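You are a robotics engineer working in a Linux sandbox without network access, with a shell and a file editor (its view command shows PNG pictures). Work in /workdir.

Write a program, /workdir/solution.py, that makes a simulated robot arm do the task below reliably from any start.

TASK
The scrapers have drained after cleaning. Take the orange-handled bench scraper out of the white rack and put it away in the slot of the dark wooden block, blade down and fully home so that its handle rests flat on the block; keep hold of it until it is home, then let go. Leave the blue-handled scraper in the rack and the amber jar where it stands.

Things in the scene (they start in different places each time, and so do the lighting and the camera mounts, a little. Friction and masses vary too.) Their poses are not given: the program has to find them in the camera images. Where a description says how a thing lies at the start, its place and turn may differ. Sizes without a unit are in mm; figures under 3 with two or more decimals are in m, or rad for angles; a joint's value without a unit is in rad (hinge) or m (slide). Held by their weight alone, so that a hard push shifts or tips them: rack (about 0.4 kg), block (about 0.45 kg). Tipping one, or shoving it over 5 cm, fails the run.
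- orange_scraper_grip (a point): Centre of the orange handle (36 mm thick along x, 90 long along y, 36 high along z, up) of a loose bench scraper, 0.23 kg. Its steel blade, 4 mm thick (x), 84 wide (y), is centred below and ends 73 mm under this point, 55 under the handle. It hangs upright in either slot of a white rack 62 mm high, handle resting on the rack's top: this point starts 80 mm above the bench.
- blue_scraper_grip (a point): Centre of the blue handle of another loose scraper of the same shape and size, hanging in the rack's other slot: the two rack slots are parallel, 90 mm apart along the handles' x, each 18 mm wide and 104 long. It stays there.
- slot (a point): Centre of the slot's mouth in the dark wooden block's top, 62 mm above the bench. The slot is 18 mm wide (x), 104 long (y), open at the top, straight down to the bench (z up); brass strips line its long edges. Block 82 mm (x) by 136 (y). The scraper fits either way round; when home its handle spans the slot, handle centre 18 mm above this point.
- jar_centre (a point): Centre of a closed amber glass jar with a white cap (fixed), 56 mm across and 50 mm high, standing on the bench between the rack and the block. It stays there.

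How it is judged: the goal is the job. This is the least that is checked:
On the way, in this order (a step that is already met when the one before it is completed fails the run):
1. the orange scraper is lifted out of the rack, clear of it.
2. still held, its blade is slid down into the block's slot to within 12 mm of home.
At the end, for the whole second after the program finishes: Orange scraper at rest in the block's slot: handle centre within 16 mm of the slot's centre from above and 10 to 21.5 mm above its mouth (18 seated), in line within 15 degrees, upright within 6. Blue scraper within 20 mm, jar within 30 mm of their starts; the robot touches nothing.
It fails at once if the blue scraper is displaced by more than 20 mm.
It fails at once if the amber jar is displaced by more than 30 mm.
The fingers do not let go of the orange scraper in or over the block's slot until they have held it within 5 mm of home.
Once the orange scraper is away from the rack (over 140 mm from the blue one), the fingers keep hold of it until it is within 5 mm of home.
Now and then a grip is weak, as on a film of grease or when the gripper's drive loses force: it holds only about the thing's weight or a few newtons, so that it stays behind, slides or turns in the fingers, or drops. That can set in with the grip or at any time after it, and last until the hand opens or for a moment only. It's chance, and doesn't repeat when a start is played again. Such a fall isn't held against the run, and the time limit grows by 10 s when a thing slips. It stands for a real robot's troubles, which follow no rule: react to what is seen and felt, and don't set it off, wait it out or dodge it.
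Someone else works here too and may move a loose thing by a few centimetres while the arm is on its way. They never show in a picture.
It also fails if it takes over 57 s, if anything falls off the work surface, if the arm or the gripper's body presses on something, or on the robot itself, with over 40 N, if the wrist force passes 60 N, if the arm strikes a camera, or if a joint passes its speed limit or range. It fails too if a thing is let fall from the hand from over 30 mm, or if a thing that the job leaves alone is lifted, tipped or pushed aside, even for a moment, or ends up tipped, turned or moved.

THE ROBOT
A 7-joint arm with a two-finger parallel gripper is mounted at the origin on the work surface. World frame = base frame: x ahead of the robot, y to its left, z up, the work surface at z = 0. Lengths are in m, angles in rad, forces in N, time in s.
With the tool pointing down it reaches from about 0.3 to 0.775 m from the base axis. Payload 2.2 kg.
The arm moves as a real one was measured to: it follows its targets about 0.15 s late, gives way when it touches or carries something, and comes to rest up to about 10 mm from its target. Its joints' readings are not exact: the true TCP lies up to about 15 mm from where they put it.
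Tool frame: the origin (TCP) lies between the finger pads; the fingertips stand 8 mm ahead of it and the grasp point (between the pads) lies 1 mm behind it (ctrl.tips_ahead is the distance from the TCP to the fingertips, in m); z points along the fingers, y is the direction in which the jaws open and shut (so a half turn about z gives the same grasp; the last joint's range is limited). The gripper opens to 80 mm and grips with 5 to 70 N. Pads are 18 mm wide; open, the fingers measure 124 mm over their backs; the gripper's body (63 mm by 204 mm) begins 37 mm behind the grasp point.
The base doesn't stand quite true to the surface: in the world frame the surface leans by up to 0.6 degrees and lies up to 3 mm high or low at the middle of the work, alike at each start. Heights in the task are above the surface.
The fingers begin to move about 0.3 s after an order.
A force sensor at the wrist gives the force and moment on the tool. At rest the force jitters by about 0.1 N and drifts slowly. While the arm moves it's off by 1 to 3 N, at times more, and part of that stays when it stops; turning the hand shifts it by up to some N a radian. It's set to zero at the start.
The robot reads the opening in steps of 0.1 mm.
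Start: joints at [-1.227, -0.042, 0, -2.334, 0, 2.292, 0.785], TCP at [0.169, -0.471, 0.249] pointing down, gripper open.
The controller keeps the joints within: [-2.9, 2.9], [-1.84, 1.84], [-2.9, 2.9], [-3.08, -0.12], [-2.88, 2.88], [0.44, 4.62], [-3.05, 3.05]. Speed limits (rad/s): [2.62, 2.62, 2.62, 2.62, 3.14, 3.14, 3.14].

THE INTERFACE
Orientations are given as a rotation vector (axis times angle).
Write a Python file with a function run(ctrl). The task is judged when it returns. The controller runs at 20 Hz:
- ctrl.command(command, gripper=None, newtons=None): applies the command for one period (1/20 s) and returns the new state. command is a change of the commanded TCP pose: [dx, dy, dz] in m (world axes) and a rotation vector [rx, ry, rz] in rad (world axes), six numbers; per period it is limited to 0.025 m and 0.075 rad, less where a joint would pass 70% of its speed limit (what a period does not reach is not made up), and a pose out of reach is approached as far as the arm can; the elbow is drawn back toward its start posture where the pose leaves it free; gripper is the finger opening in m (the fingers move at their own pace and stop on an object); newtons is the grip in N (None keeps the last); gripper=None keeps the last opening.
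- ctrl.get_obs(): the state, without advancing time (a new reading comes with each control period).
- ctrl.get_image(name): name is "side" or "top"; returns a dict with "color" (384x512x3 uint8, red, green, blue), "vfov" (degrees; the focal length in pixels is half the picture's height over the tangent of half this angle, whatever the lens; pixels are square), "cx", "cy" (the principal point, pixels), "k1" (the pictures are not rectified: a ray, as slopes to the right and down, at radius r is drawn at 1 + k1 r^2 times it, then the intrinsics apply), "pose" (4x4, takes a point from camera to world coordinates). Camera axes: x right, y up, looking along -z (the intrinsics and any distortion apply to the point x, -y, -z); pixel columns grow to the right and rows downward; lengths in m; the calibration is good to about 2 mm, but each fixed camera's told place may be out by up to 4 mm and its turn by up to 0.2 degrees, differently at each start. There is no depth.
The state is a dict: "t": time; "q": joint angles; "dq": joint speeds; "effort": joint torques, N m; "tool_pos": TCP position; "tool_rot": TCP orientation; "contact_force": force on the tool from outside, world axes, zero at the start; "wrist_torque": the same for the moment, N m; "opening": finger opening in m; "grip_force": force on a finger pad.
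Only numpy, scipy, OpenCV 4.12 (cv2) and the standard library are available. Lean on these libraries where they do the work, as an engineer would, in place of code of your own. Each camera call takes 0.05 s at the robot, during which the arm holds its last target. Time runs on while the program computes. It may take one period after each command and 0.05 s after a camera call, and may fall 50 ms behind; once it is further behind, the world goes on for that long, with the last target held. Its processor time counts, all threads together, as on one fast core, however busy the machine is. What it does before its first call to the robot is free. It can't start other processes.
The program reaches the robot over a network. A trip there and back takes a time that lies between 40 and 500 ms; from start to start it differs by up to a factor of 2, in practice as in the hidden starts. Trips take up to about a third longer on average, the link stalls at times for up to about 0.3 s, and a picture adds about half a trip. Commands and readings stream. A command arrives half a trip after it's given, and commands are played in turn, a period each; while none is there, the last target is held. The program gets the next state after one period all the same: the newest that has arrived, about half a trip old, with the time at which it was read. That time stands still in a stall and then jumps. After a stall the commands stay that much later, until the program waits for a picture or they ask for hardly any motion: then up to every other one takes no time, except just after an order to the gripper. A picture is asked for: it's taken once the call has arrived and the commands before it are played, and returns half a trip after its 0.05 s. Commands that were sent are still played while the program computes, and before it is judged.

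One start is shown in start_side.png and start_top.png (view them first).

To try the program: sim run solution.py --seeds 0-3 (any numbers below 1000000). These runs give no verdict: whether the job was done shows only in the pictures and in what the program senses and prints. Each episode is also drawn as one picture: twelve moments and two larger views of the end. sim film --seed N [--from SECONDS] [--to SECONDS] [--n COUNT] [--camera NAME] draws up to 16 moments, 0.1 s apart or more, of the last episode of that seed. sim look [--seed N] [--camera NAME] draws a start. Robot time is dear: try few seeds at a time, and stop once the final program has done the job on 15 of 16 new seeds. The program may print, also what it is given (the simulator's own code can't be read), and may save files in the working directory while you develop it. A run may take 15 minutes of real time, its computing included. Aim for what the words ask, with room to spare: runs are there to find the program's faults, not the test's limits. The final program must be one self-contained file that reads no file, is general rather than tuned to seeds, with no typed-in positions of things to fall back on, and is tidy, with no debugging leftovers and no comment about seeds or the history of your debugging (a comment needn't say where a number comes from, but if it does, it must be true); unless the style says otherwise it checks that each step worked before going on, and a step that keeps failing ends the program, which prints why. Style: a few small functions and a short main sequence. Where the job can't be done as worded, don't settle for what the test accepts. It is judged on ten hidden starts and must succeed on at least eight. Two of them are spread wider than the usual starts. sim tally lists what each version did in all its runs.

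View /workdir/start_side.png

View /workdir/start_top.png

```bash
cd /workdir; ls -la; sim --help; nproc; python3 -V
```

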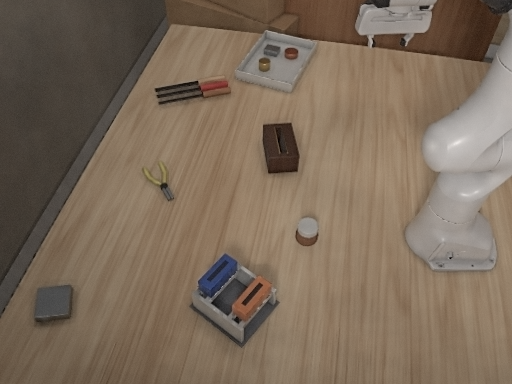

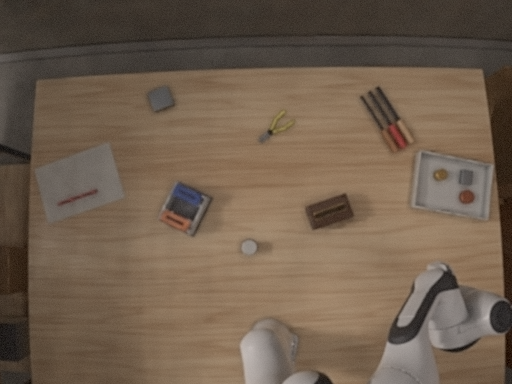

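```text
total 504
drwxr-xr-x  3 agent agent   4096 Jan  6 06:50 .
drwxr-xr-x 23 root  root    4096 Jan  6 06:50 ..
drwxr-xr-x  2 agent agent   4096 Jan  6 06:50 pics
-rw-r--r--  1 agent agent 240929 Jan  1  1970 start_side.png
-rw-r--r--  1 agent agent 259583 Jan  1  1970 start_top.png
usage: sim [-h] {run,look,film,tally} ...

positional arguments:
  {run,look,film,tally}

options:
  -h, --help            show this help message and exit
4
Python 3.13.15
```

```bash
cd /workdir; for c in run look film tally; do sim $c --help; done; ls pics
mkdir -p d; cat > grab.py <<'E'
import numpy as np, cv2, pickle, time, glob
def run(ctrl):
    o=ctrl.get_obs(); print(o, ctrl.tips_ahead, [a for a in dir(ctrl) if a[0]!='_'])
    D={'side':[], 'top':[]}
    for i in range(3):
        for n in D:
            D[n].append(ctrl.get_image(n)); print(n, ctrl.get_obs()['t'])
    for n in D: print({k:v for k,v in D[n][0].items() if k!='color'})
    pickle.dump(D,open('d/s%d.pkl'%time.time_ns(),'wb'))
E
sim run grab.py --seeds 0-1; ls d pics
```

```text
usage: sim run [-h] [--seeds SEEDS] [--film] program

positional arguments:
  program

options:
  -h, --help     show this help message and exit
  --seeds SEEDS
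  --film
usage: sim look [-h] [--seed SEED] [--camera CAMERA]

options:
  -h, --help       show this help message and exit
  --seed SEED
  --camera CAMERA
usage: sim film [-h] [--seed SEED] [--from START] [--to STOP] [--n N]
                [--camera CAMERA]

options:
  -h, --help       show this help message and exit
  --seed SEED
  --from START
  --to STOP
  --n N
  --camera CAMERA
usage: sim tally [-h] [program]

positional arguments:
  program

options:
  -h, --help  show this help message and exit
seed 0: ran (3.01 s)
  peaks (forces smoothed over 0.04 s; joint_speed as a share of its limit): {'wrist_N': 0.05, 'joint_speed': 0.0}
  printed:
    {'t': 0.0, 'q': array([-1.22710937e+00, -4.23603619e-02,  1.62174528e-04, -2.33631599e+00,
            2.25762325e-08,  2.29234923e+00,  7.85417629e-01]), 'dq': array([-0.00132309, -0.00056605, -0.00091383,  0.00017149,  0.00069492,
            0.0016642 ,  0.00026295]), 'effort': array([ -0.06461734, -26.84037288,  -0.08904725,  21.16227222,
             0.46883679,   2.39294177,   0.04882008]), 'tool_pos': array([ 0.16828359, -0.46997122,  0.2486064 ]), 'tool_rot': array([-2.56796224e+00,  1.80814694e+00,  2.06881419e-03]), 'contact_force': array([0., 0., 0.]), 'wrist_torque': array([-0.00266473, -0.00172365, -0.00400818]), 'grip_force': 0.0, 'opening': 0.08054599999999999} 0.008 ['MotionError', 'command', 'get_image', 'get_obs', 'tips_ahead']
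    side 0.1917
    top 0.5167
    side 0.775
    top 1.05
    side 1.325
    top 1.6417
    {'vfov': 44.55874397555908, 'cx': 244.37114493206178, 'cy': 189.88432092825903, 'k1': -0.08220043135446763, 'pose': array([[-0.97696331,  0.16979617, -0.12927474,  0.34874806],
           [-0.21303808, -0.7403486 ,  0.63757253,  0.74216596],
           [ 0.01254901,  0.65042541,  0.75946646,  0.95441729],
           [ 0.        ,  0.        ,  0.        ,  1.        ]])}
    {'vfov': 55.299744774787364, 'cx': 257.6051327722354, 'cy': 193.0161752211437, 'k1': -0.11753865849985104, 'pose': array([[-0.00591642,  0.99278089, -0.11979607,  0.35790574],
           [-0.99996178, -0.0066449 , -0.00568243,  0.00648379],
           [-0.00643744,  0.11975787,  0.99278226,  1.22018008],
           [ 0.        ,  0.        ,  0.        ,  1.        ]])}
seed 1: ran (3.26 s)
  peaks (forces smoothed over 0.04 s; joint_speed as a share of its limit): {'wrist_N': 0.05, 'joint_speed': 0.0}
  printed:
    {'t': 0.0, 'q': array([-1.22709816e+00, -4.23500918e-02,  1.46546263e-04, -2.33632715e+00,
            3.18823535e-06,  2.29237887e+00,  7.85395479e-01]), 'dq': array([-1.12660121e-03, -6.70448446e-05,  1.64970723e-03,  1.33388671e-03,
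            8.63580574e-04,  6.44289926e-04,  6.47900222e-04]), 'effort': array([ -0.06327259, -26.83036665,  -0.08423689,  21.17418351,
             0.47775021,   2.39678486,   0.04866341]), 'tool_pos': array([ 0.16828217, -0.46997268,  0.24859908]), 'tool_rot': array([-2.56797821e+00,  1.80812813e+00,  2.05549946e-03]), 'contact_force': array([0., 0., 0.]), 'wrist_torque': array([ 0.00395531, -0.00904958,  0.00267741]), 'grip_force': 0.0, 'opening': 0.08054599999999999} 0.008 ['MotionError', 'command', 'get_image', 'get_obs', 'tips_ahead']
    side 0.2333
    top 0.55
    side 0.8667
    top 1.1833
    side 1.5417
    top 1.8583
    {'vfov': 44.55874397555908, 'cx': 244.37114493206178, 'cy': 189.88432092825903, 'k1': -0.08220043135446763, 'pose': array([[-0.98399336,  0.12654079, -0.12547707,  0.34828245],
           [-0.17761149, -0.75381559,  0.63262644,  0.7565811 ],
           [-0.01453352,  0.64478639,  0.76422463,  0.96871976],
           [ 0.        ,  0.        ,  0.        ,  1.        ]])}
    {'vfov': 55.299744774787364, 'cx': 257.6051327722354, 'cy': 193.0161752211437, 'k1': -0.11753865849985104, 'pose': array([[-0.02011009,  0.99147164, -0.12876166,  0.34291071],
           [-0.99974189, -0.02130314, -0.00789484,  0.0161074 ],
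           [-0.01057053,  0.12856966,  0.99164414,  1.24293529],
           [ 0.        ,  0.        ,  0.        ,  1.        ]])}
2 run
d:
s1799218283705444834.pkl
s1799218283762598767.pkl

pics:
```

```bash
cd /workdir; for s in 2 3 4 5; do sim look --seed $s; done; ls -la pics .
```

```text
picture: /workdir/pics/look_1.png
picture: /workdir/pics/look_2.png
picture: /workdir/pics/look_3.png
picture: /workdir/pics/look_4.png
.:
total 512
drwxr-xr-x  4 agent agent   4096 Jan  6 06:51 .
drwxr-xr-x 23 root  root    4096 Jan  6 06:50 ..
drwxr-xr-x  2 agent agent   4096 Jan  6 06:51 d
-rw-r--r--  1 agent agent    416 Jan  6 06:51 grab.py
drwxr-xr-x  2 agent agent   4096 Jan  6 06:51 pics
-rw-r--r--  1 agent agent 240929 Jan  1  1970 start_side.png
-rw-r--r--  1 agent agent 259583 Jan  1  1970 start_top.png

pics:
total 944
drwxr-xr-x 2 agent agent   4096 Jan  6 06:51 .
drwxr-xr-x 4 agent agent   4096 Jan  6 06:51 ..
-rw-r--r-- 1 agent agent 236756 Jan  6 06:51 look_1.png
-rw-r--r-- 1 agent agent 235267 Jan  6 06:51 look_2.png
-rw-r--r-- 1 agent agent 236151 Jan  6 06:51 look_3.png
-rw-r--r-- 1 agent agent 242492 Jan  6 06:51 look_4.png
```

```bash
cd /workdir; cat > grab.py <<'E'
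import numpy as np, cv2, pickle, time, glob
def run(ctrl):
    D={'side':[], 'top':[]}
    for i in range(2):
        for n in D:
            D[n].append(ctrl.get_image(n))
    print(ctrl.get_obs()['t'])
    pickle.dump(D,open('d/s%d.pkl'%time.time_ns(),'wb'))
E
sim run grab.py --seeds 2-11 | grep -v peaks | tr '\n' ' '
cat > mont.py <<'E'
import pickle,glob,cv2,numpy as np
fs=sorted(glob.glob('d/s*.pkl'))
for n in ('side','top'):
    im=[pickle.load(open(f,'rb'))[n][0]['color'][:,:,::-1] for f in fs]
    cv2.imwrite(f'm_{n}.png',np.vstack([np.hstack(im[i:i+4]) for i in range(0,12,4)]))
E
python3 mont.py
```

View /workdir/m_side.png

View /workdir/m_top.png

```text
seed 2: ran (2.44 s)   printed:     1.075 seed 3: ran (2.46 s)   printed:     1.0833 seed 4: ran (2.91 s)   printed:     1.4917 seed 5: ran (2.61 s)   printed:     1.225 seed 6: ran (2.4 s)   printed:     0.95 seed 7: ran (2.2 s)   printed:     0.8167 seed 8: ran (2.3 s)   printed:     0.9417 seed 9: ran (2.33 s)   printed:     0.9667 seed 10: ran (2.31 s)   printed:     0.9083 seed 11: ran (2.82 s)   printed:     1.375 10 run
```

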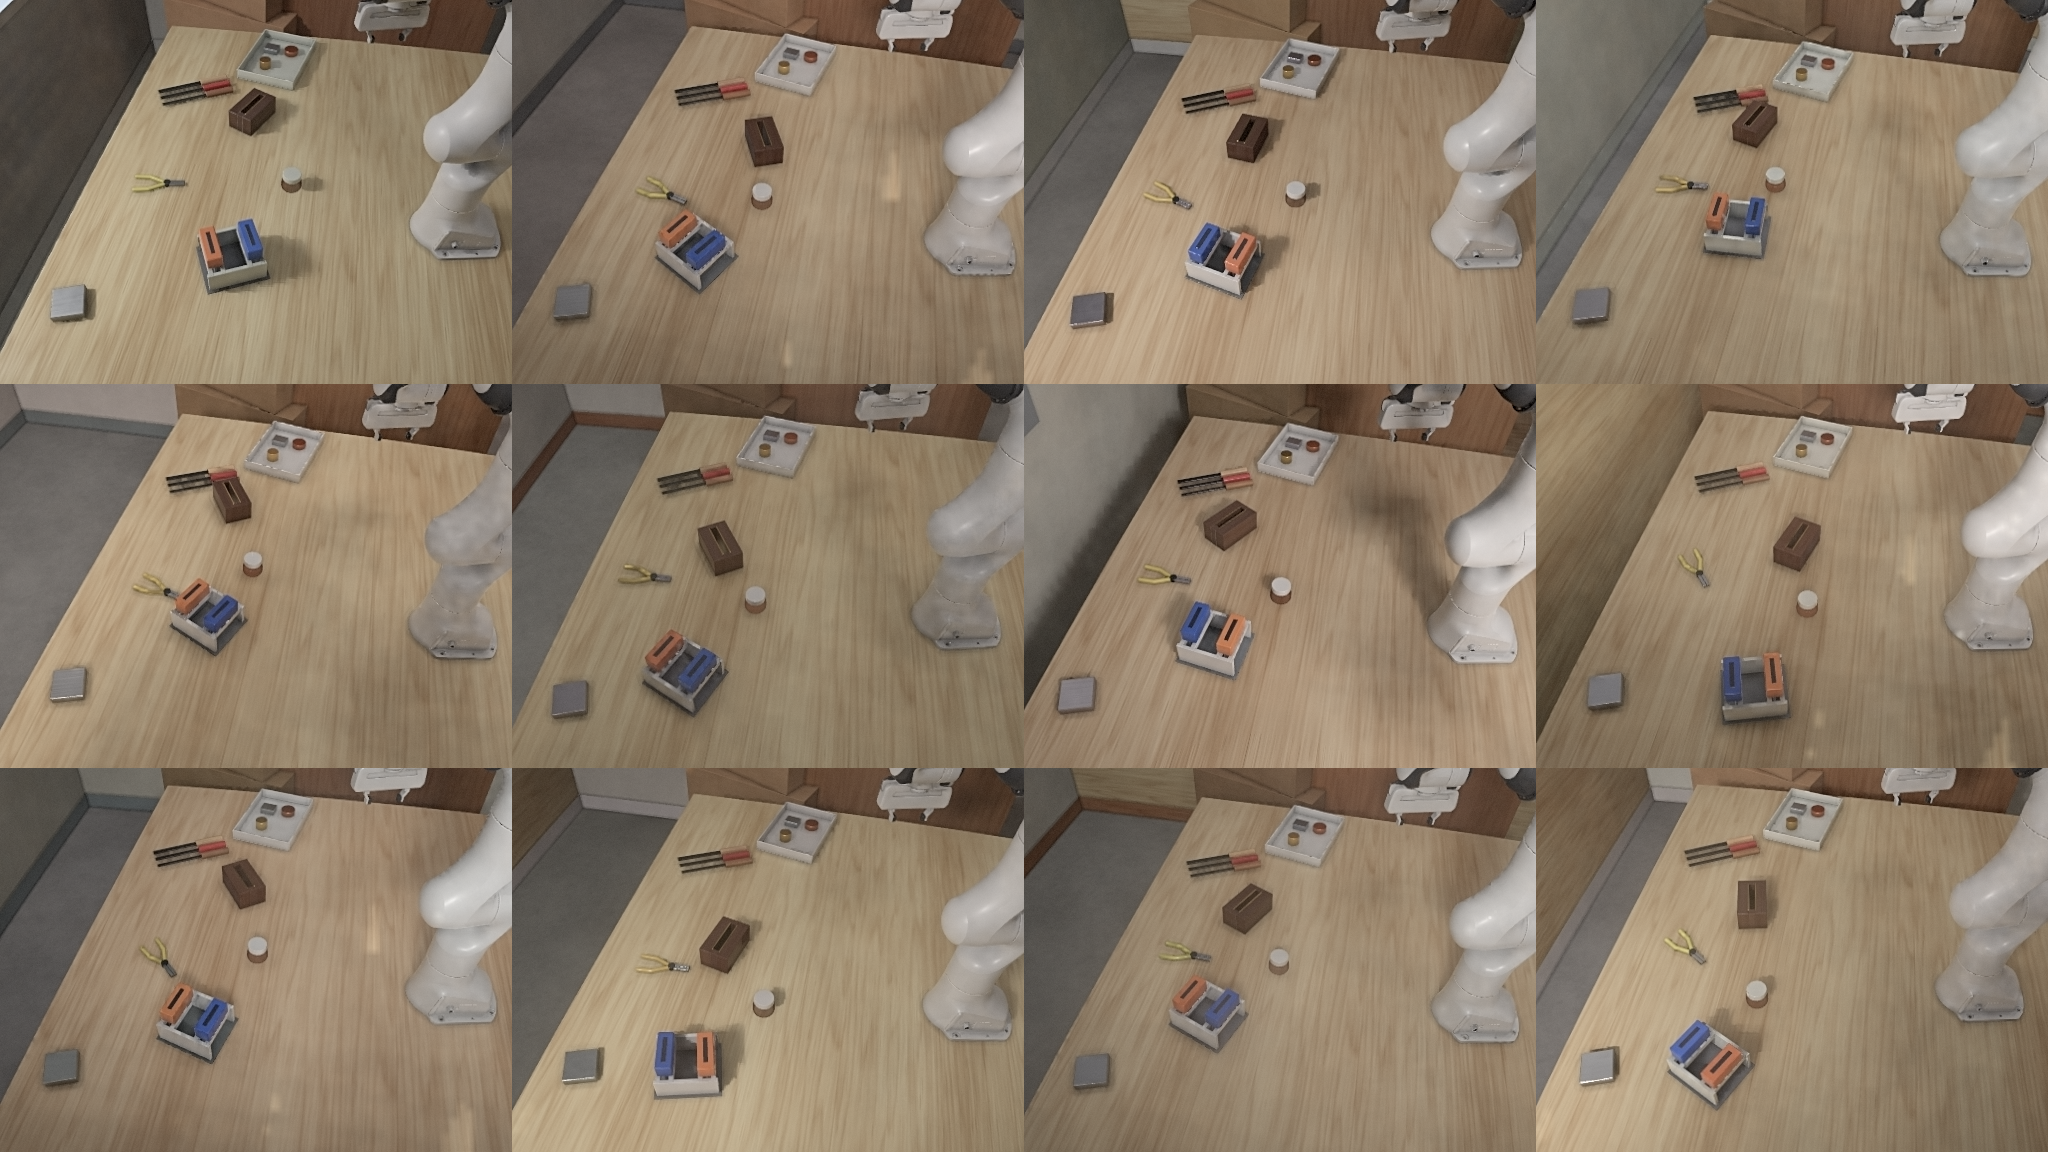

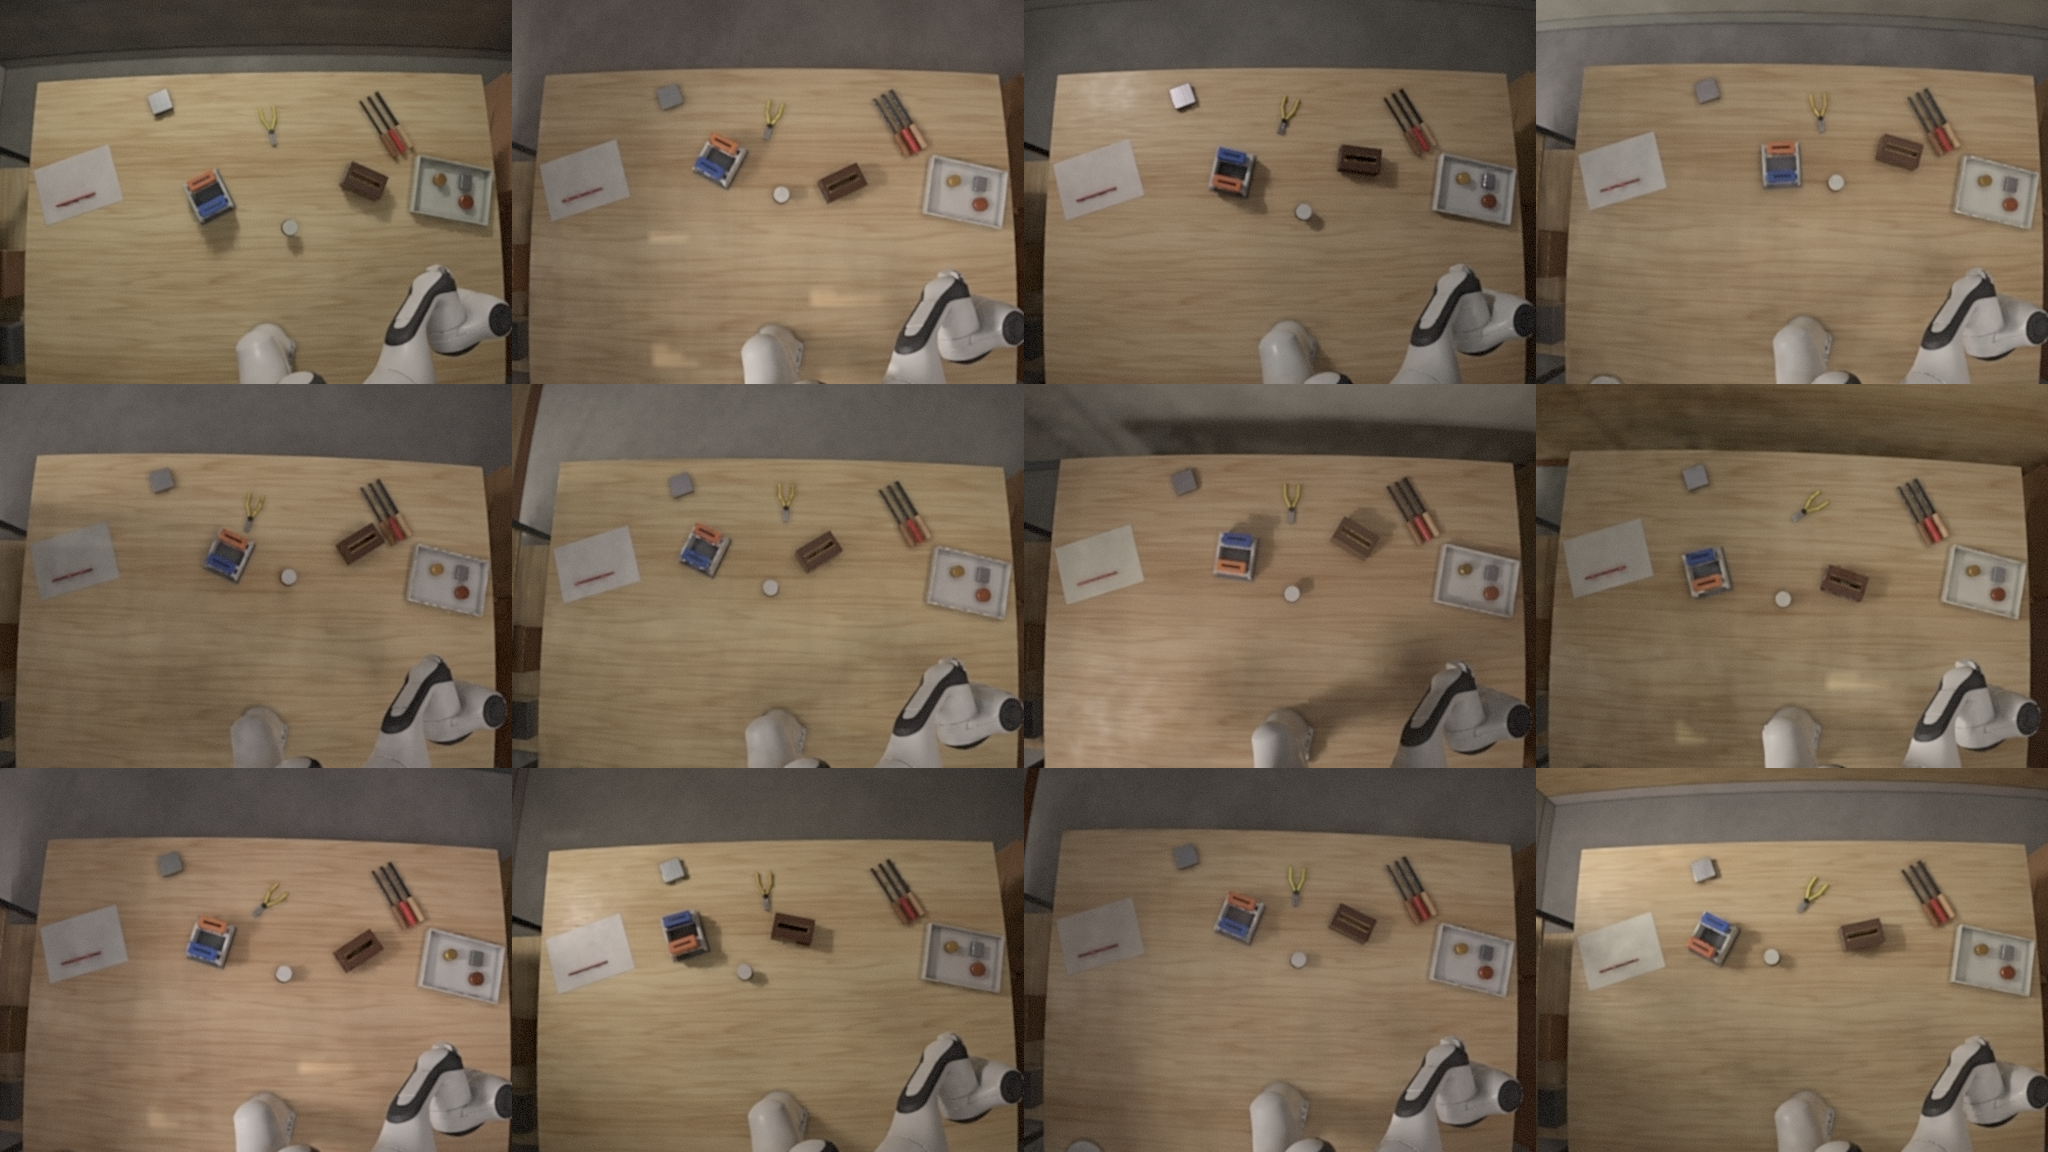

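```bash
cd /workdir; cat > z.py <<'E'
import pickle,glob,cv2,numpy as np
fs=sorted(glob.glob('d/s*.pkl'))
def crop(i,n,c,r=50):
    im=pickle.load(open(fs[i],'rb'))[n][0]['color'][:,:,::-1]
    return cv2.resize(im[c[1]-r:c[1]+r,c[0]-r:c[0]+r],(500,500),interpolation=cv2.INTER_CUBIC)
rows=[[crop(0,'side',(232,255)),crop(0,'side',(252,112)),crop(0,'top',(210,195)),crop(0,'top',(364,182))],
[crop(4,'side',(207,232)),crop(4,'side',(232,115)),crop(4,'top',(230,172)),crop(4,'top',(360,160))],
[crop(10,'side',(184,245)),crop(10,'side',(224,140)),crop(10,'top',(215,150)),crop(10,'top',(328,155))]]
cv2.imwrite('z.png',np.vstack([np.hstack(r) for r in rows]))
E
python3 z.py
```

View /workdir/z.png

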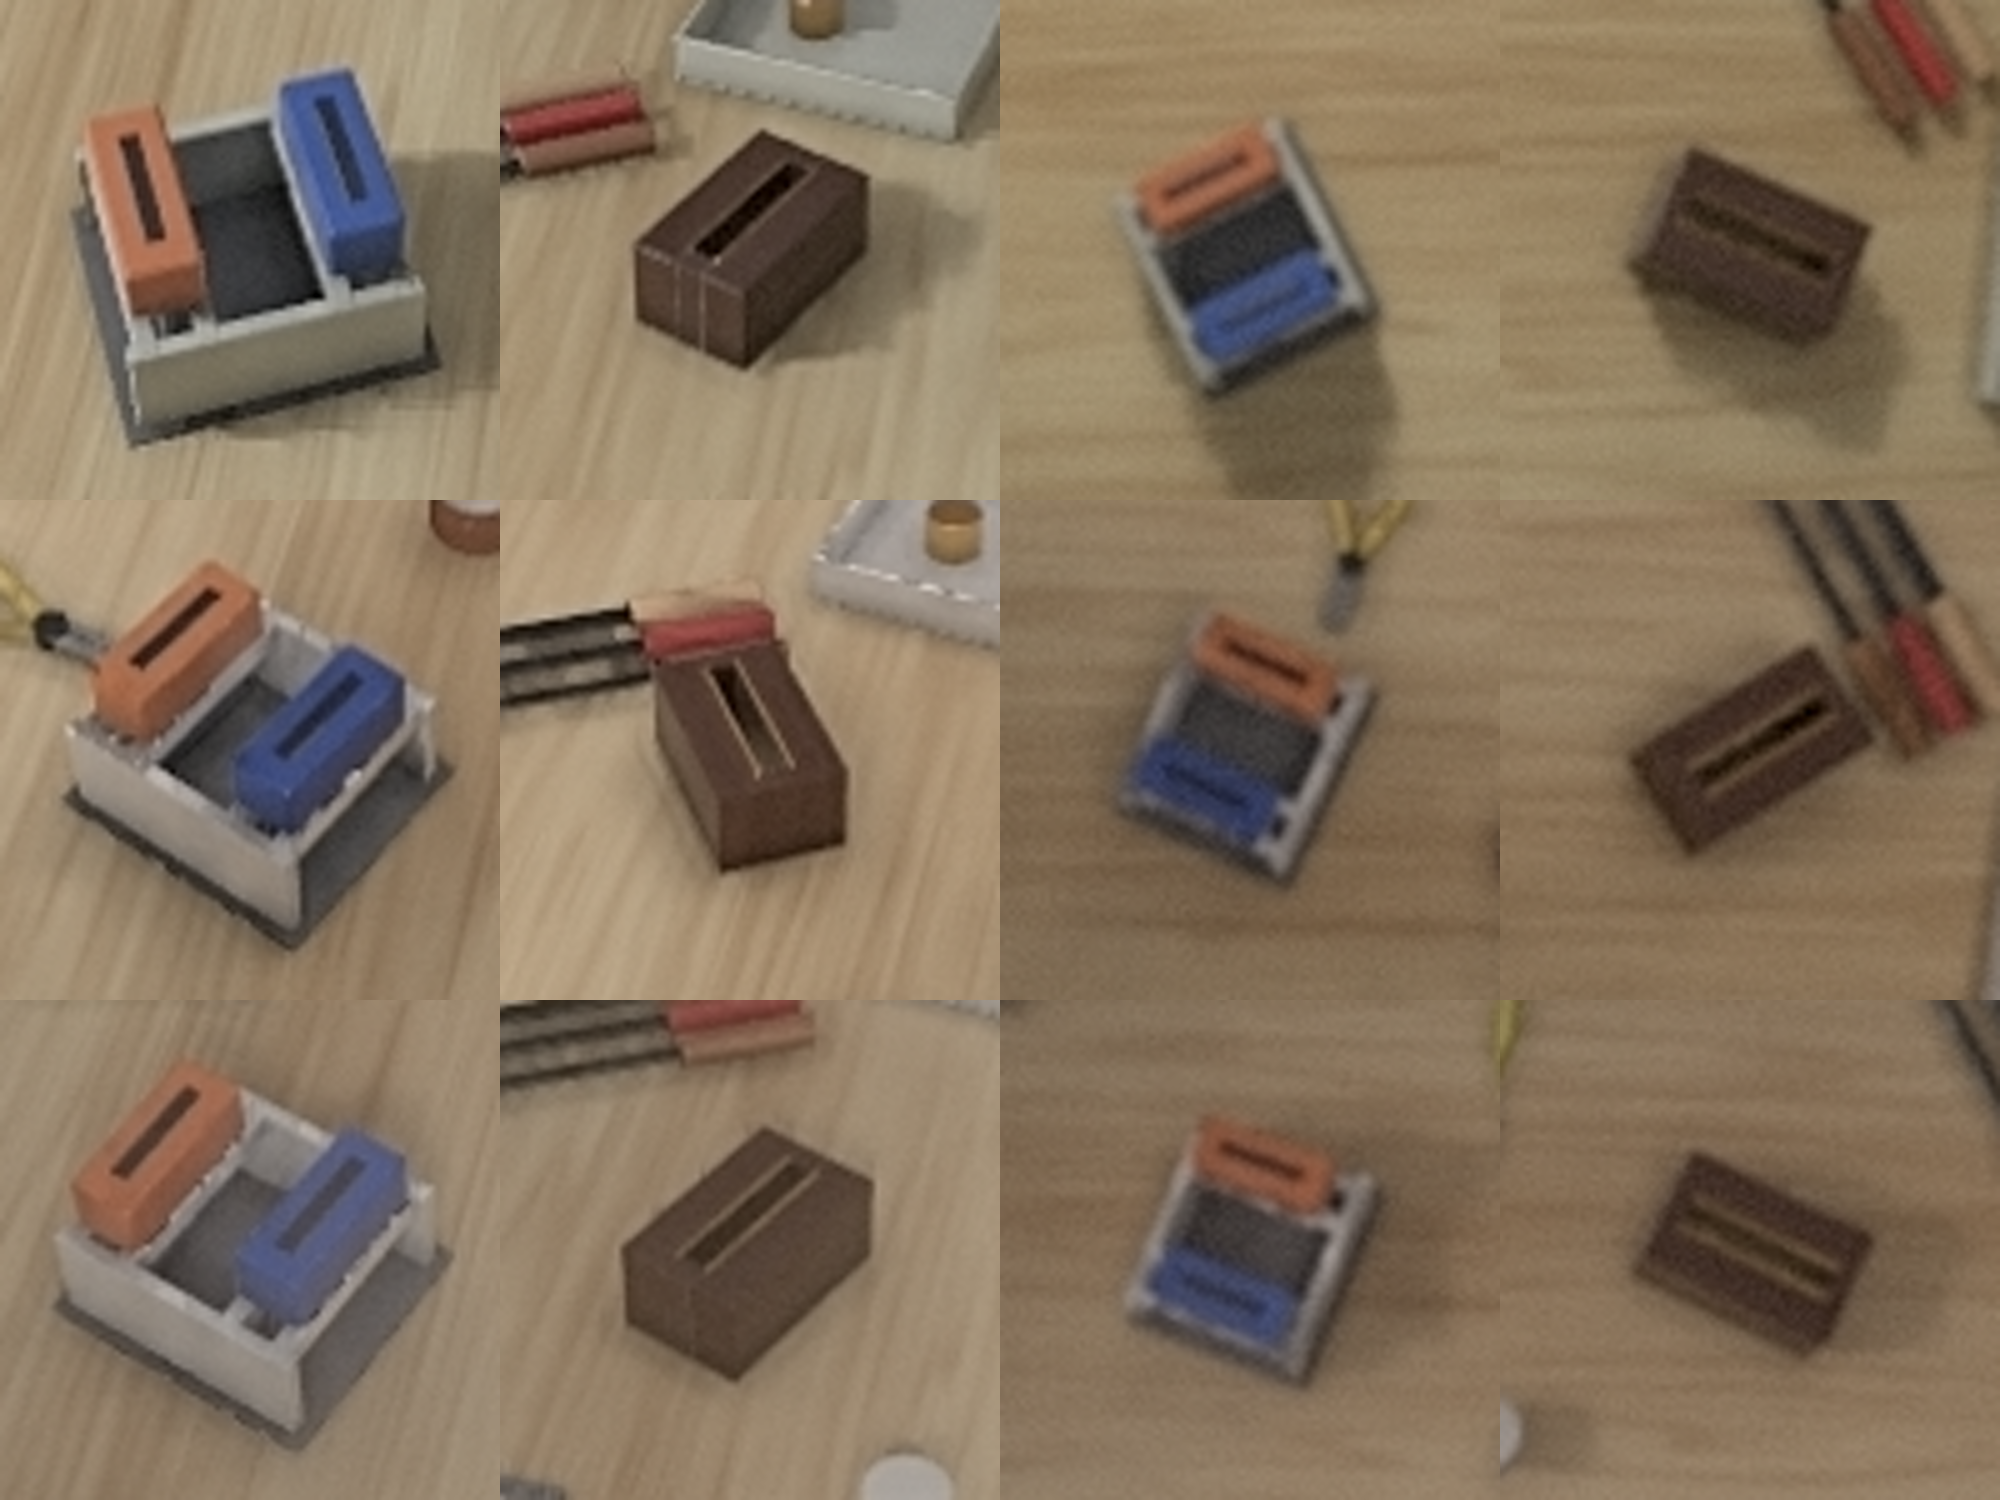

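```bash
cd /workdir; cat > z2.py <<'E'
import pickle,glob,cv2,numpy as np
fs=sorted(glob.glob('d/s*.pkl'))
rows=[]
for i,n in ((0,'side'),(10,'side'),(4,'top'),(8,'top')):
    im=pickle.load(open(fs[i],'rb'))[n][0]['color'].astype(np.float32)+4
    R,G,B=np.log(im).transpose(2,0,1)
    f=lambda a,lo,hi:np.clip((a-lo)/(hi-lo)*255,0,255).astype(np.uint8)
    Y=im.mean(2); 
    rows.append(np.hstack([cv2.applyColorMap(x,cv2.COLORMAP_TURBO) for x in (f(R-G,0,1),f(G-B,-.4,.6),f(Y/np.median(Y[100:300,150:400]),0,1.25),f(B-R,-1,1))]))
cv2.imwrite('z.png',np.vstack(rows))
E
python3 z2.py
```

View /workdir/z.png

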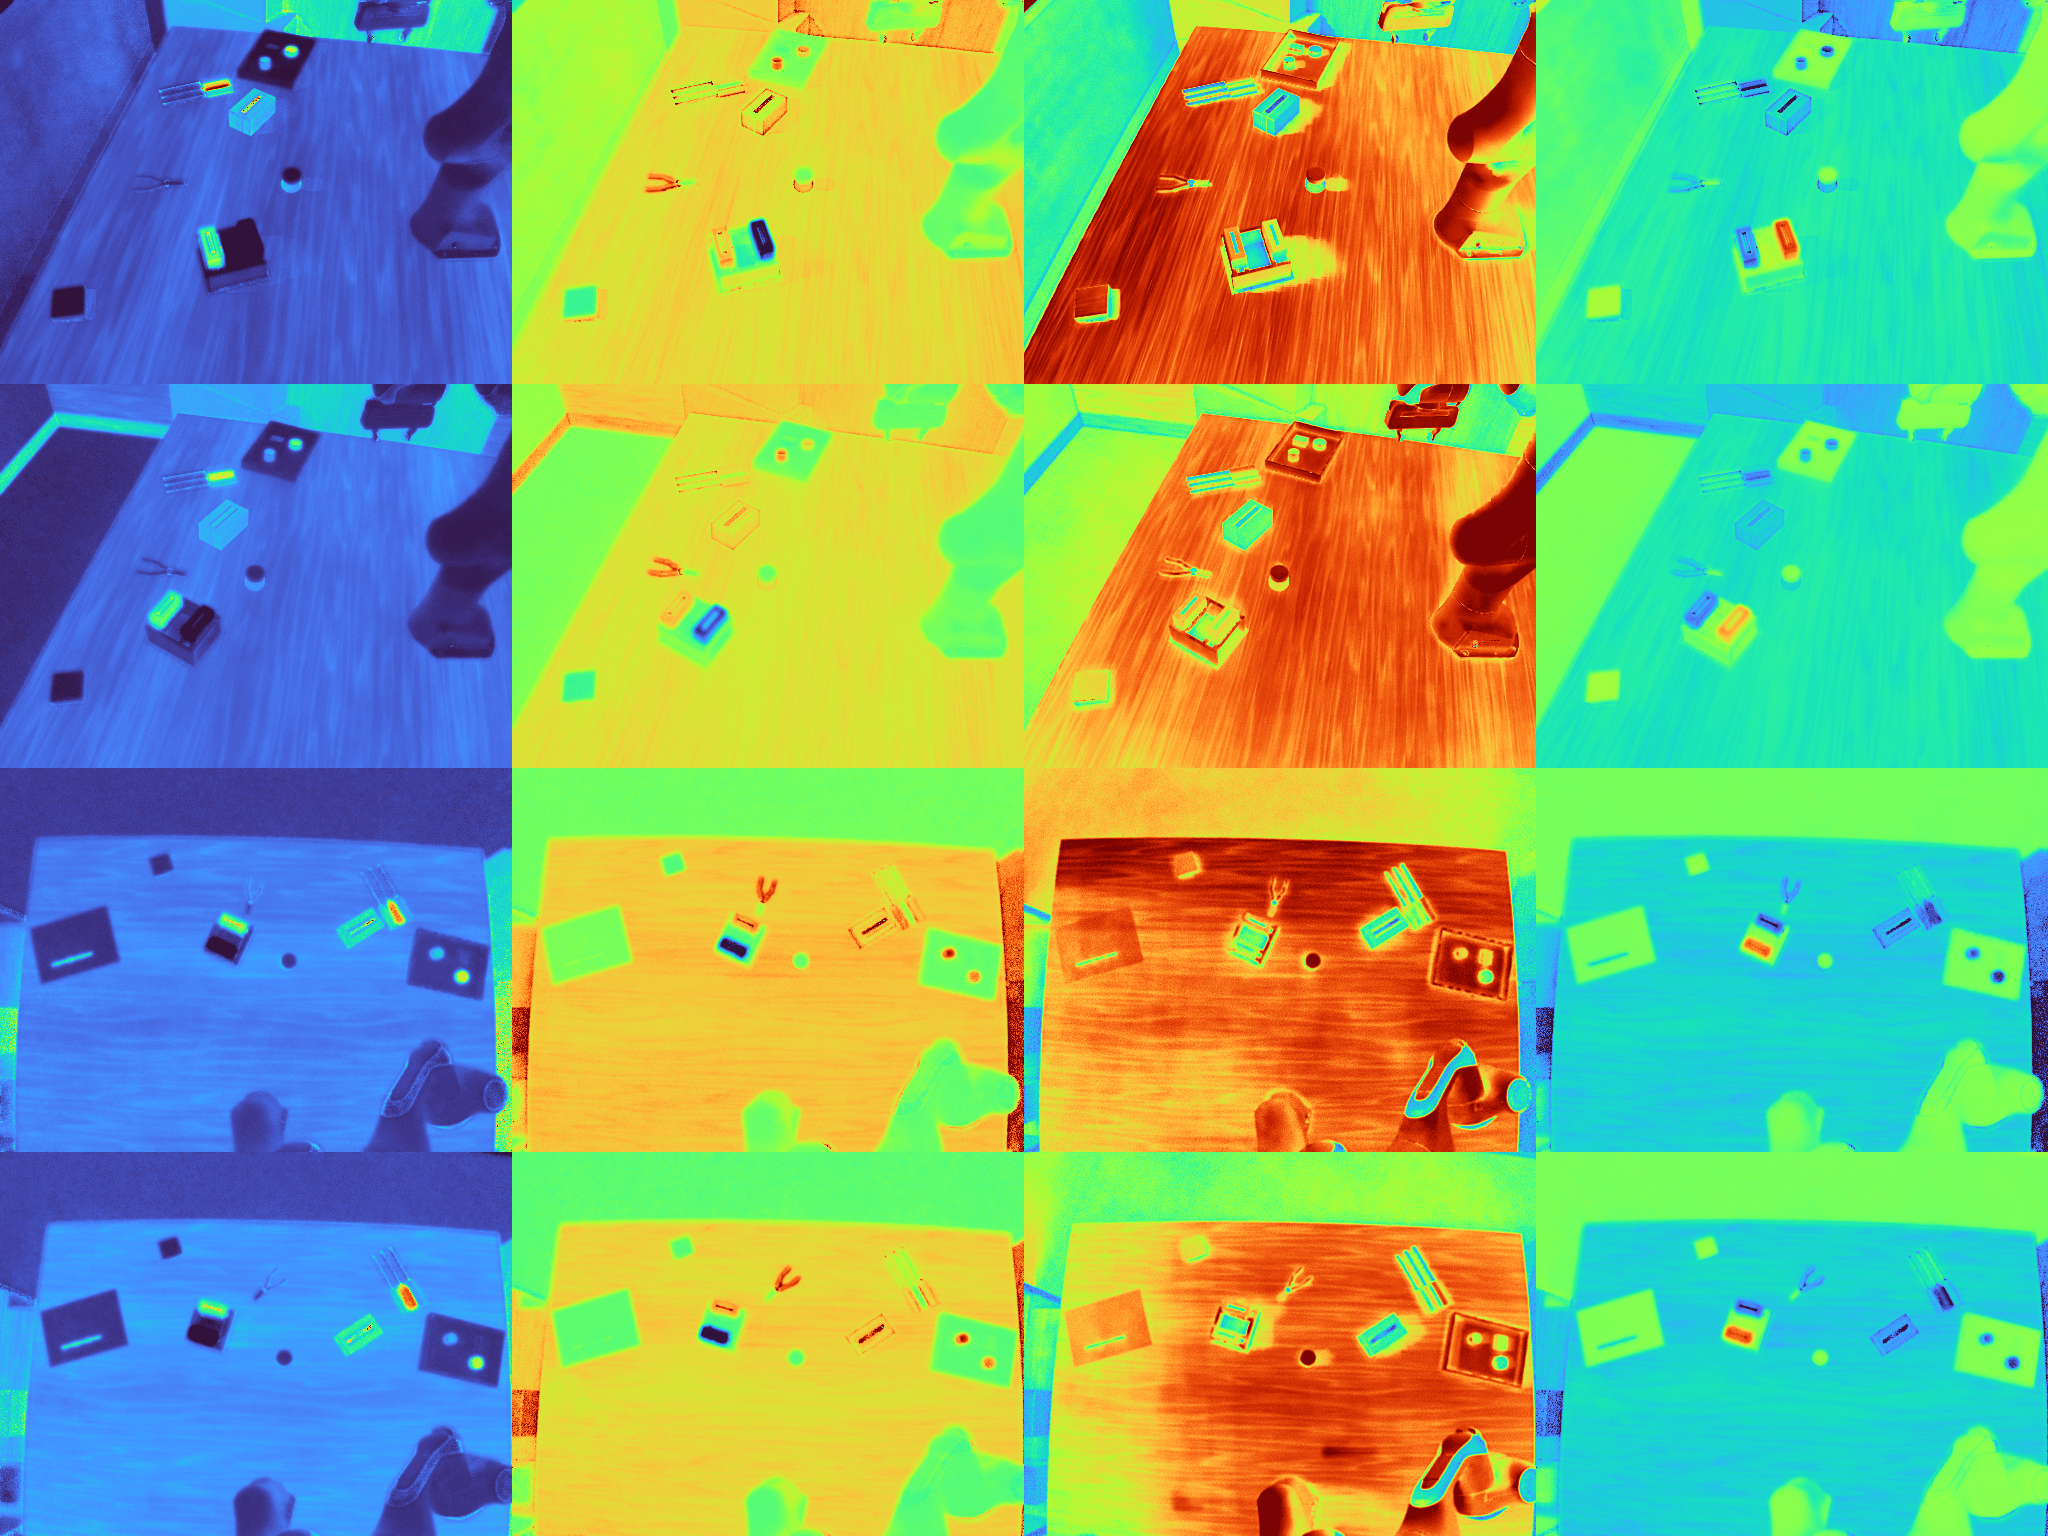

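```bash
cd /workdir; cat > vis.py <<'E'
import itertools
import cv2
import numpy as np
from scipy.ndimage import map_coordinates
from scipy.optimize import least_squares
from scipy.spatial.transform import Rotation as Rot

HANDLE = np.array([0.036, 0.090, 0.036])
BLOCK = np.array([0.082, 0.136, 0.062])
CORNERS = np.array(list(itertools.product((-0.5, 0.5), repeat=3)))

def yawed(a): return Rot.from_rotvec([0,0,a])

class View:
    def __init__(self, shot):
        self.rgb = shot["color"].astype(np.float32)
        self.focal = self.rgb.shape[0] / 2 / np.tan(np.radians(shot["vfov"]) / 2)
        self.centre, self.k1 = np.array([shot["cx"], shot["cy"]]), shot["k1"]
        self.axes, self.eye = shot["pose"][:3, :3] * [1, -1, -1], shot["pose"][:3, 3]
        bench = np.median(self.rgb[100:300:4, 130:380:4], axis=(0, 1))
        r, g, b = np.moveaxis(self.rgb / bench.astype(np.float32), 2, 0)
        self.light = .3*r+.6*g+.1*b
        self.maps = dict(orange=r - np.maximum(g, b), blue=b - np.maximum(r,g), dark=1 - self.light, white=b-r)
    def project(self, p):
        c = (p - self.eye) @ self.axes
        s = c[..., :2] / c[..., 2:]
        return self.centre + self.focal * s * (1 + self.k1 * (s * s).sum(-1, keepdims=True))
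    def sample(self, name, px):
        return map_coordinates(self.maps[name], [px[..., 1], px[..., 0]], order=1, mode="nearest")

CELL=0.005
def search(views, name, size, top, cap):
    xs, ys = np.arange(0.2, 0.85, CELL), np.arange(-0.6, 0.6, CELL)
    grid = np.stack(np.meshgrid(xs, ys, [top], indexing="ij"), -1)[:, :, 0]
    plan = np.min([np.clip(v.sample(name, v.project(grid))/cap, 0, 1) for v in views], axis=0)
    u, w = np.mgrid[-20:21, -20:21] * CELL
    best = (-1,)
    for a in np.radians(np.arange(-90, 90, 7.5)):
        d = np.maximum(abs(u*np.cos(a)+w*np.sin(a)) - size[0]/2, abs(w*np.cos(a)-u*np.sin(a)) - size[1]/2)
        inside, ring = d < 0, (d > 0.003) & (d < 0.018)
        score = cv2.filter2D(plan, -1, (inside/inside.sum() - ring/ring.sum()).astype(np.float32))
        i = np.unravel_index(score.argmax(), score.shape)
        if score[i] > best[0]: best = (score[i], grid[i], a)
    return best

def outline(view, size, pos, rot):
    corners = CORNERS * size
    px = view.project(pos + rot.apply(corners))
    hull = cv2.convexHull(px.astype(np.float32), returnPoints=False)[:, 0]
    pts, normals = [], []
    for i, j in zip(hull, np.roll(hull, -1)):
        d = px[j] - px[i]
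        n = np.linalg.norm(d)
        for s in np.arange(2, n - 1.9, 1.0) / n:
            pts.append(corners[i] + s * (corners[j] - corners[i]))
            normals.append([d[1] / n, -d[0] / n])
    return np.array(pts), np.array(normals)

def edges(view, name, size, pos, rot, reach, least):
    pts, nrm = outline(view, size, pos, rot)
    px = view.project(pos + rot.apply(pts))
    s = np.arange(-reach - 1, reach + 1.01, 0.25)
    prof = view.sample(name, px[:, None] + s[:, None] * nrm[:, None])
    drop = prof[:, :-8] - prof[:, 8:]
    k = drop.argmax(1)
    peak = drop.max(1)
    ok = (peak > least) & (k > 0) & (k < drop.shape[1] - 1)
    w = np.clip(drop - .7*peak[:,None],0,None)*(abs(np.arange(drop.shape[1])-k[:,None])<7)
    at = (w*s[4:-4]).sum(1)/(w.sum(1)+1e-9)
    return pts[ok], nrm[ok], (px + at[:, None] * nrm)[ok], ok.mean()

def fit(views, name, size, pos, rot, free, least, reaches=(4,3,2), dbg=None):
    """free: x y z rx ry rz grow"""
    free=np.array(free,bool); grow=0
    for reach in reaches:
        found = [edges(v, name, size, pos, rot, reach, least) for v in views]
        def unpack(x):
            d=np.zeros(7); d[free]=x; return pos+d[:3]*1e-3, Rot.from_rotvec(d[3:6]*.02)*rot, d[6]
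        def res(x):
            p, r, g = unpack(x)
            return np.concatenate([((v.project(p + r.apply(pts)) - e) * n).sum(1)+g for v, (pts, n, e, _) in zip(views, found)])
        sol = least_squares(res, np.zeros(free.sum()), loss="cauchy", f_scale=0.5, max_nfev=12)
        pos, rot, grow = unpack(sol.x)
    if dbg is not None: dbg.append(found)
    return pos, rot, grow, (abs(sol.fun) < 0.8).mean() * np.mean([f[3] for f in found])
E
cat > t1.py <<'E'
from vis import *
import pickle,glob,time
np.set_printoptions(precision=1,suppress=True,linewidth=200)
for f in sorted(glob.glob('d/s*.pkl')):
    D=pickle.load(open(f,'rb')); V=[View(D[n][0]) for n in ('side','top')]
    print(f)
    for name,size,top,cap,least in (('orange',HANDLE,.098,.25,.08),('blue',HANDLE,.098,.5,.1),('dark',BLOCK,.062,.5,.15)):
        t=time.time(); s,p,a=search(V,name,size,top,cap); p=p-[0,0,size[2]/2]; t1=time.time()
        out=f'{name:7s}{s:.2f} '
        for vs,fr in ((V[:1],[1,1,0,0,0,1,1]),(V[1:],[1,1,0,0,0,1,1]),(V,[1,1,1,0,0,1,1])):
            P,R,g,q=fit(vs,name,size,p,yawed(a),fr,least)
            out+=f'| {P*1e3} {np.degrees(R.as_rotvec()[2]):.1f} g{g:.2f} q{q:.2f}'
        print(out,'%.3f %.3f'%(t1-t,time.time()-t1))
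E
python3 t1.py
```

```text
d/s1799218283705444834.pkl
orange 0.70 | [537.7 198.5  80. ] 26.2 g-0.13 q0.89| [538.6 206.2  80. ] 26.0 g-0.10 q0.94| [535.  206.6  92. ] 26.1 g-0.22 q0.87 0.571 0.181
blue   0.71 | [453.1 177.2  80. ] 27.0 g0.40 q0.78| [456.5 170.7  80. ] 26.9 g-0.31 q0.82| [453.7 173.9  74.6] 26.5 g0.39 q0.75 0.561 0.162
dark   0.63 | [ 534.8 -333.5   31. ] -25.2 g-0.32 q1.00| [ 532.4 -328.3   31. ] -24.8 g0.15 q0.62| [ 533.5 -328.6   35.3] -25.1 g-0.39 q0.76 0.531 0.092
d/s1799218283762598767.pkl
orange 0.58 | [649.1 162.5  80. ] -26.1 g-0.09 q0.85| [657.5 161.1  80. ] -26.4 g-0.06 q0.94| [655.3 149.4  61.3] -26.2 g0.09 q0.77 0.457 0.137
blue   0.68 | [572.2 200.9  80. ] -28.4 g-1.12 q0.81| [575.5 202.   80. ] -29.2 g0.50 q0.82| [569.7 207.1  90. ] -28.4 g-1.19 q0.64 0.455 0.111
dark   0.84 | [ 527.  -217.8   31. ] 25.1 g-0.25 q1.00| [ 532.1 -222.7   31. ] 24.7 g-0.09 q1.00| [ 525.5 -209.5   39. ] 24.9 g-0.36 q0.81 0.457 0.142
d/s1799218324387279178.pkl
orange 0.71 | [519.6 187.4  80. ] -12.5 g-0.51 q0.77| [523.1 191.   80. ] -18.3 g0.88 q0.78| [522.9 187.9  78.1] -13.9 g0.46 q0.69 0.489 0.197
blue   0.72 | [607.8 176.6  80. ] -12.7 g1.04 q0.69| [613.2 180.5  80. ] -13.9 g-0.55 q0.91| [611.5 179.4  85.6] -13.2 g-0.87 q0.80 0.490 0.136
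dark   0.63 | [ 600.8 -241.2   31. ] -7.7 g-0.20 q1.00| [ 598.2 -244.3   31. ] -7.6 g-0.20 q0.92| [ 600.8 -244.7   27.8] -7.8 g-0.17 q0.94 0.463 0.129
d/s1799218324400806128.pkl
orange 0.73 | [621.5  86.3  80. ] 4.5 g-0.21 q0.86| [622.9  85.9  80. ] 2.1 g0.03 q0.92| [622.5  84.8  77.9] 3.9 g-0.14 q0.86 0.369 0.069
blue   0.66 | [528.1  83.   80. ] 5.9 g0.52 q0.60| [528.1  93.6  80. ] 5.3 g0.32 q0.85| [528.3  84.3  82.6] 6.0 g0.27 q0.69 0.358 0.082
dark   0.59 | [ 627.2 -309.6   31. ] -14.8 g-0.08 q0.90| [ 627.8 -310.2   31. ] -14.5 g0.22 q0.94| [ 627.8 -311.    30. ] -14.5 g0.07 q0.91 0.355 0.070
d/s1799218324430820931.pkl
orange 0.66 | [620.9 101.4  80. ] -23.6 g-0.39 q0.91| [620.3  95.   80. ] -24.4 g-0.07 q0.87| [622.7  96.6  73.3] -23.6 g-0.21 q0.90 0.355 0.084
blue   0.62 | [537.2 140.1  80. ] -22.2 g1.30 q0.71| [538.5 134.   80. ] -23.0 g0.35 q0.92| [538.9 134.2  79. ] -22.4 g0.27 q0.71 0.373 0.153
dark   0.65 | [ 627.3 -325.3   31. ] 32.2 g-0.04 q0.76| [ 615.7 -319.9   31. ] 32.4 g-0.22 q0.64| [ 628.9 -338.8   16.4] 32.2 g-0.02 q0.88 0.355 0.090
d/s1799218324828205071.pkl
orange 0.59 | [641.8 242.5  80. ] -24.8 g-0.41 q0.78| [639.7 235.5  80. ] -25.8 g0.00 q0.85| [643.  239.7  74.5] -25.2 g-0.17 q0.81 0.355 0.095
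blue   0.62 | [557.4 284.8  80. ] -23.9 g1.18 q0.73| [558.  278.8  80. ] -24.5 g0.33 q0.87| [558.3 280.   72.9] -24.0 g1.01 q0.74 0.354 0.113
dark   0.71 | [ 595.1 -122.6   31. ] 32.7 g-0.25 q0.85| [ 591.4 -128.3   31. ] 32.1 g-0.13 q0.88| [ 596.4 -131.2   21.4] 32.7 g-0.22 q0.76 0.353 0.090
d/s1799218334086511427.pkl
orange 0.67 | [534.9 176.6  80. ] -7.2 g0.72 q0.92| [534.7 168.4  80. ] -7.7 g0.57 q1.00| [536.4 170.   71. ] -7.4 g0.72 q0.92 0.354 0.085
blue   0.71 | [617.2 160.3  80. ] -6.7 g0.86 q0.78| [616.8 165.2  80. ] -6.6 g0.85 q0.97| [615.6 164.3  85.4] -6.6 g0.80 q0.83 0.353 0.088
dark   0.59 | [ 638.1 -225.4   31. ] -31.4 g-0.17 q1.00| [ 635.6 -230.    31. ] -30.4 g0.46 q0.39| [ 639.3 -230.1   26.4] -31.1 g-0.05 q0.66 0.352 0.073
d/s1799218334749461850.pkl
orange 0.62 | [466.1 277.5  80. ] 14.9 g0.18 q0.84| [470.6 279.3  80. ] 15.9 g0.90 q0.82| [465.9 279.2  83.5] 15.0 g0.09 q0.68 0.353 0.076
blue   0.59 | [546.8 307.4  80. ] 16.8 g0.40 q0.67| [550. 312.  80.] 13.8 g0.52 q0.67| [545.9 309.   91.1] 17.3 g0.42 q0.69 0.355 0.091
dark   0.66 | [ 479.4 -161.9   31. ] -16.9 g0.01 q1.00| [ 481.7 -159.1   31. ] -16.9 g0.26 q0.78| [ 479.5 -159.6   33.3] -17.0 g-0.02 q0.81 0.353 0.071
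d/s1799218336493655465.pkl
orange 0.59 | [607.9 186.9  80. ] -14.3 g-0.35 q0.83| [606.7 185.8  80. ] -13.3 g-0.07 q0.77| [607.5 186.8  80.3] -14.3 g-0.25 q0.79 0.352 0.068
blue   0.68 | [518.2 219.2  80. ] -15.3 g0.74 q0.76| [517.4 216.9  80. ] -15.5 g0.36 q0.86| [517.9 218.2  79.1] -15.9 g0.53 q0.81 0.375 0.098
dark   0.74 | [ 543.4 -286.1   31. ] 34.3 g-0.10 q1.00| [ 540.2 -291.4   31. ] 34.1 g-0.13 q0.96| [ 543.8 -293.8   23.4] 34.3 g0.01 q0.95 0.352 0.090
d/s1799218336643615996.pkl
orange 0.69 | [558.  306.3  80. ] 15.6 g0.29 q0.89| [568.  296.5  80. ] 15.9 g1.11 q0.86| [560.9 300.   67.5] 15.9 g0.41 q0.60 0.351 0.091
blue   0.67 | [644.8 326.6  80. ] 15.0 g-1.11 q0.81| [652.5 331.1  80. ] 14.6 g-0.96 q0.85| [643.5 328.7  84. ] 15.2 g-1.06 q0.54 0.354 0.085
dark   0.75 | [609.2 -50.3  31. ] -12.5 g-0.24 q1.00| [613.6 -60.4  31. ] -12.4 g-0.14 q0.97| [612.9 -60.9  18.4] -12.6 g0.06 q0.78 0.352 0.079
d/s1799218341730540464.pkl
orange 0.59 | [663.7 152.7  80. ] -18.1 g-0.35 q0.93| [666.9 144.8  80. ] -18.4 g-0.18 q0.92| [669.3 141.2  62.7] -18.3 g-0.09 q0.83 0.355 0.084
blue   0.54 | [578.6 173.7  80. ] -18.6 g-0.81 q0.58| [580.2 176.3  80. ] -21.0 g0.59 q0.97| [582.4 178.2  66. ] -19.3 g0.71 q0.63 0.354 0.079
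dark   0.70 | [ 608.6 -214.2   31. ] -24.5 g-0.25 q1.00| [ 609.  -224.9   31. ] -24.5 g0.01 q0.92| [ 611.8 -227.6   17.7] -24.6 g0.07 q0.98 0.355 0.085
d/s1799218342974150291.pkl
orange 0.69 | [551.3 335.8  80. ] -29.3 g0.11 q0.92| [542.4 332.4  80. ] -21.2 g1.11 q0.64| [550.3 336.8  83. ] -29.1 g-0.04 q0.62 0.359 0.096
blue   0.70 | [629.1 288.7  80. ] -26.8 g0.81 q0.59| [621.3 292.2  80. ] -27.0 g0.86 q0.84| [622.3 298.7 101.4] -26.8 g0.64 q0.67 0.353 0.085
dark   0.57 | [ 594.3 -191.6   31. ] 11.5 g-0.24 q0.81| [ 584.8 -192.6   31. ] 11.6 g0.22 q0.56| [ 594.4 -192.7   29.7] 11.5 g-0.23 q0.51 0.346 0.087
```

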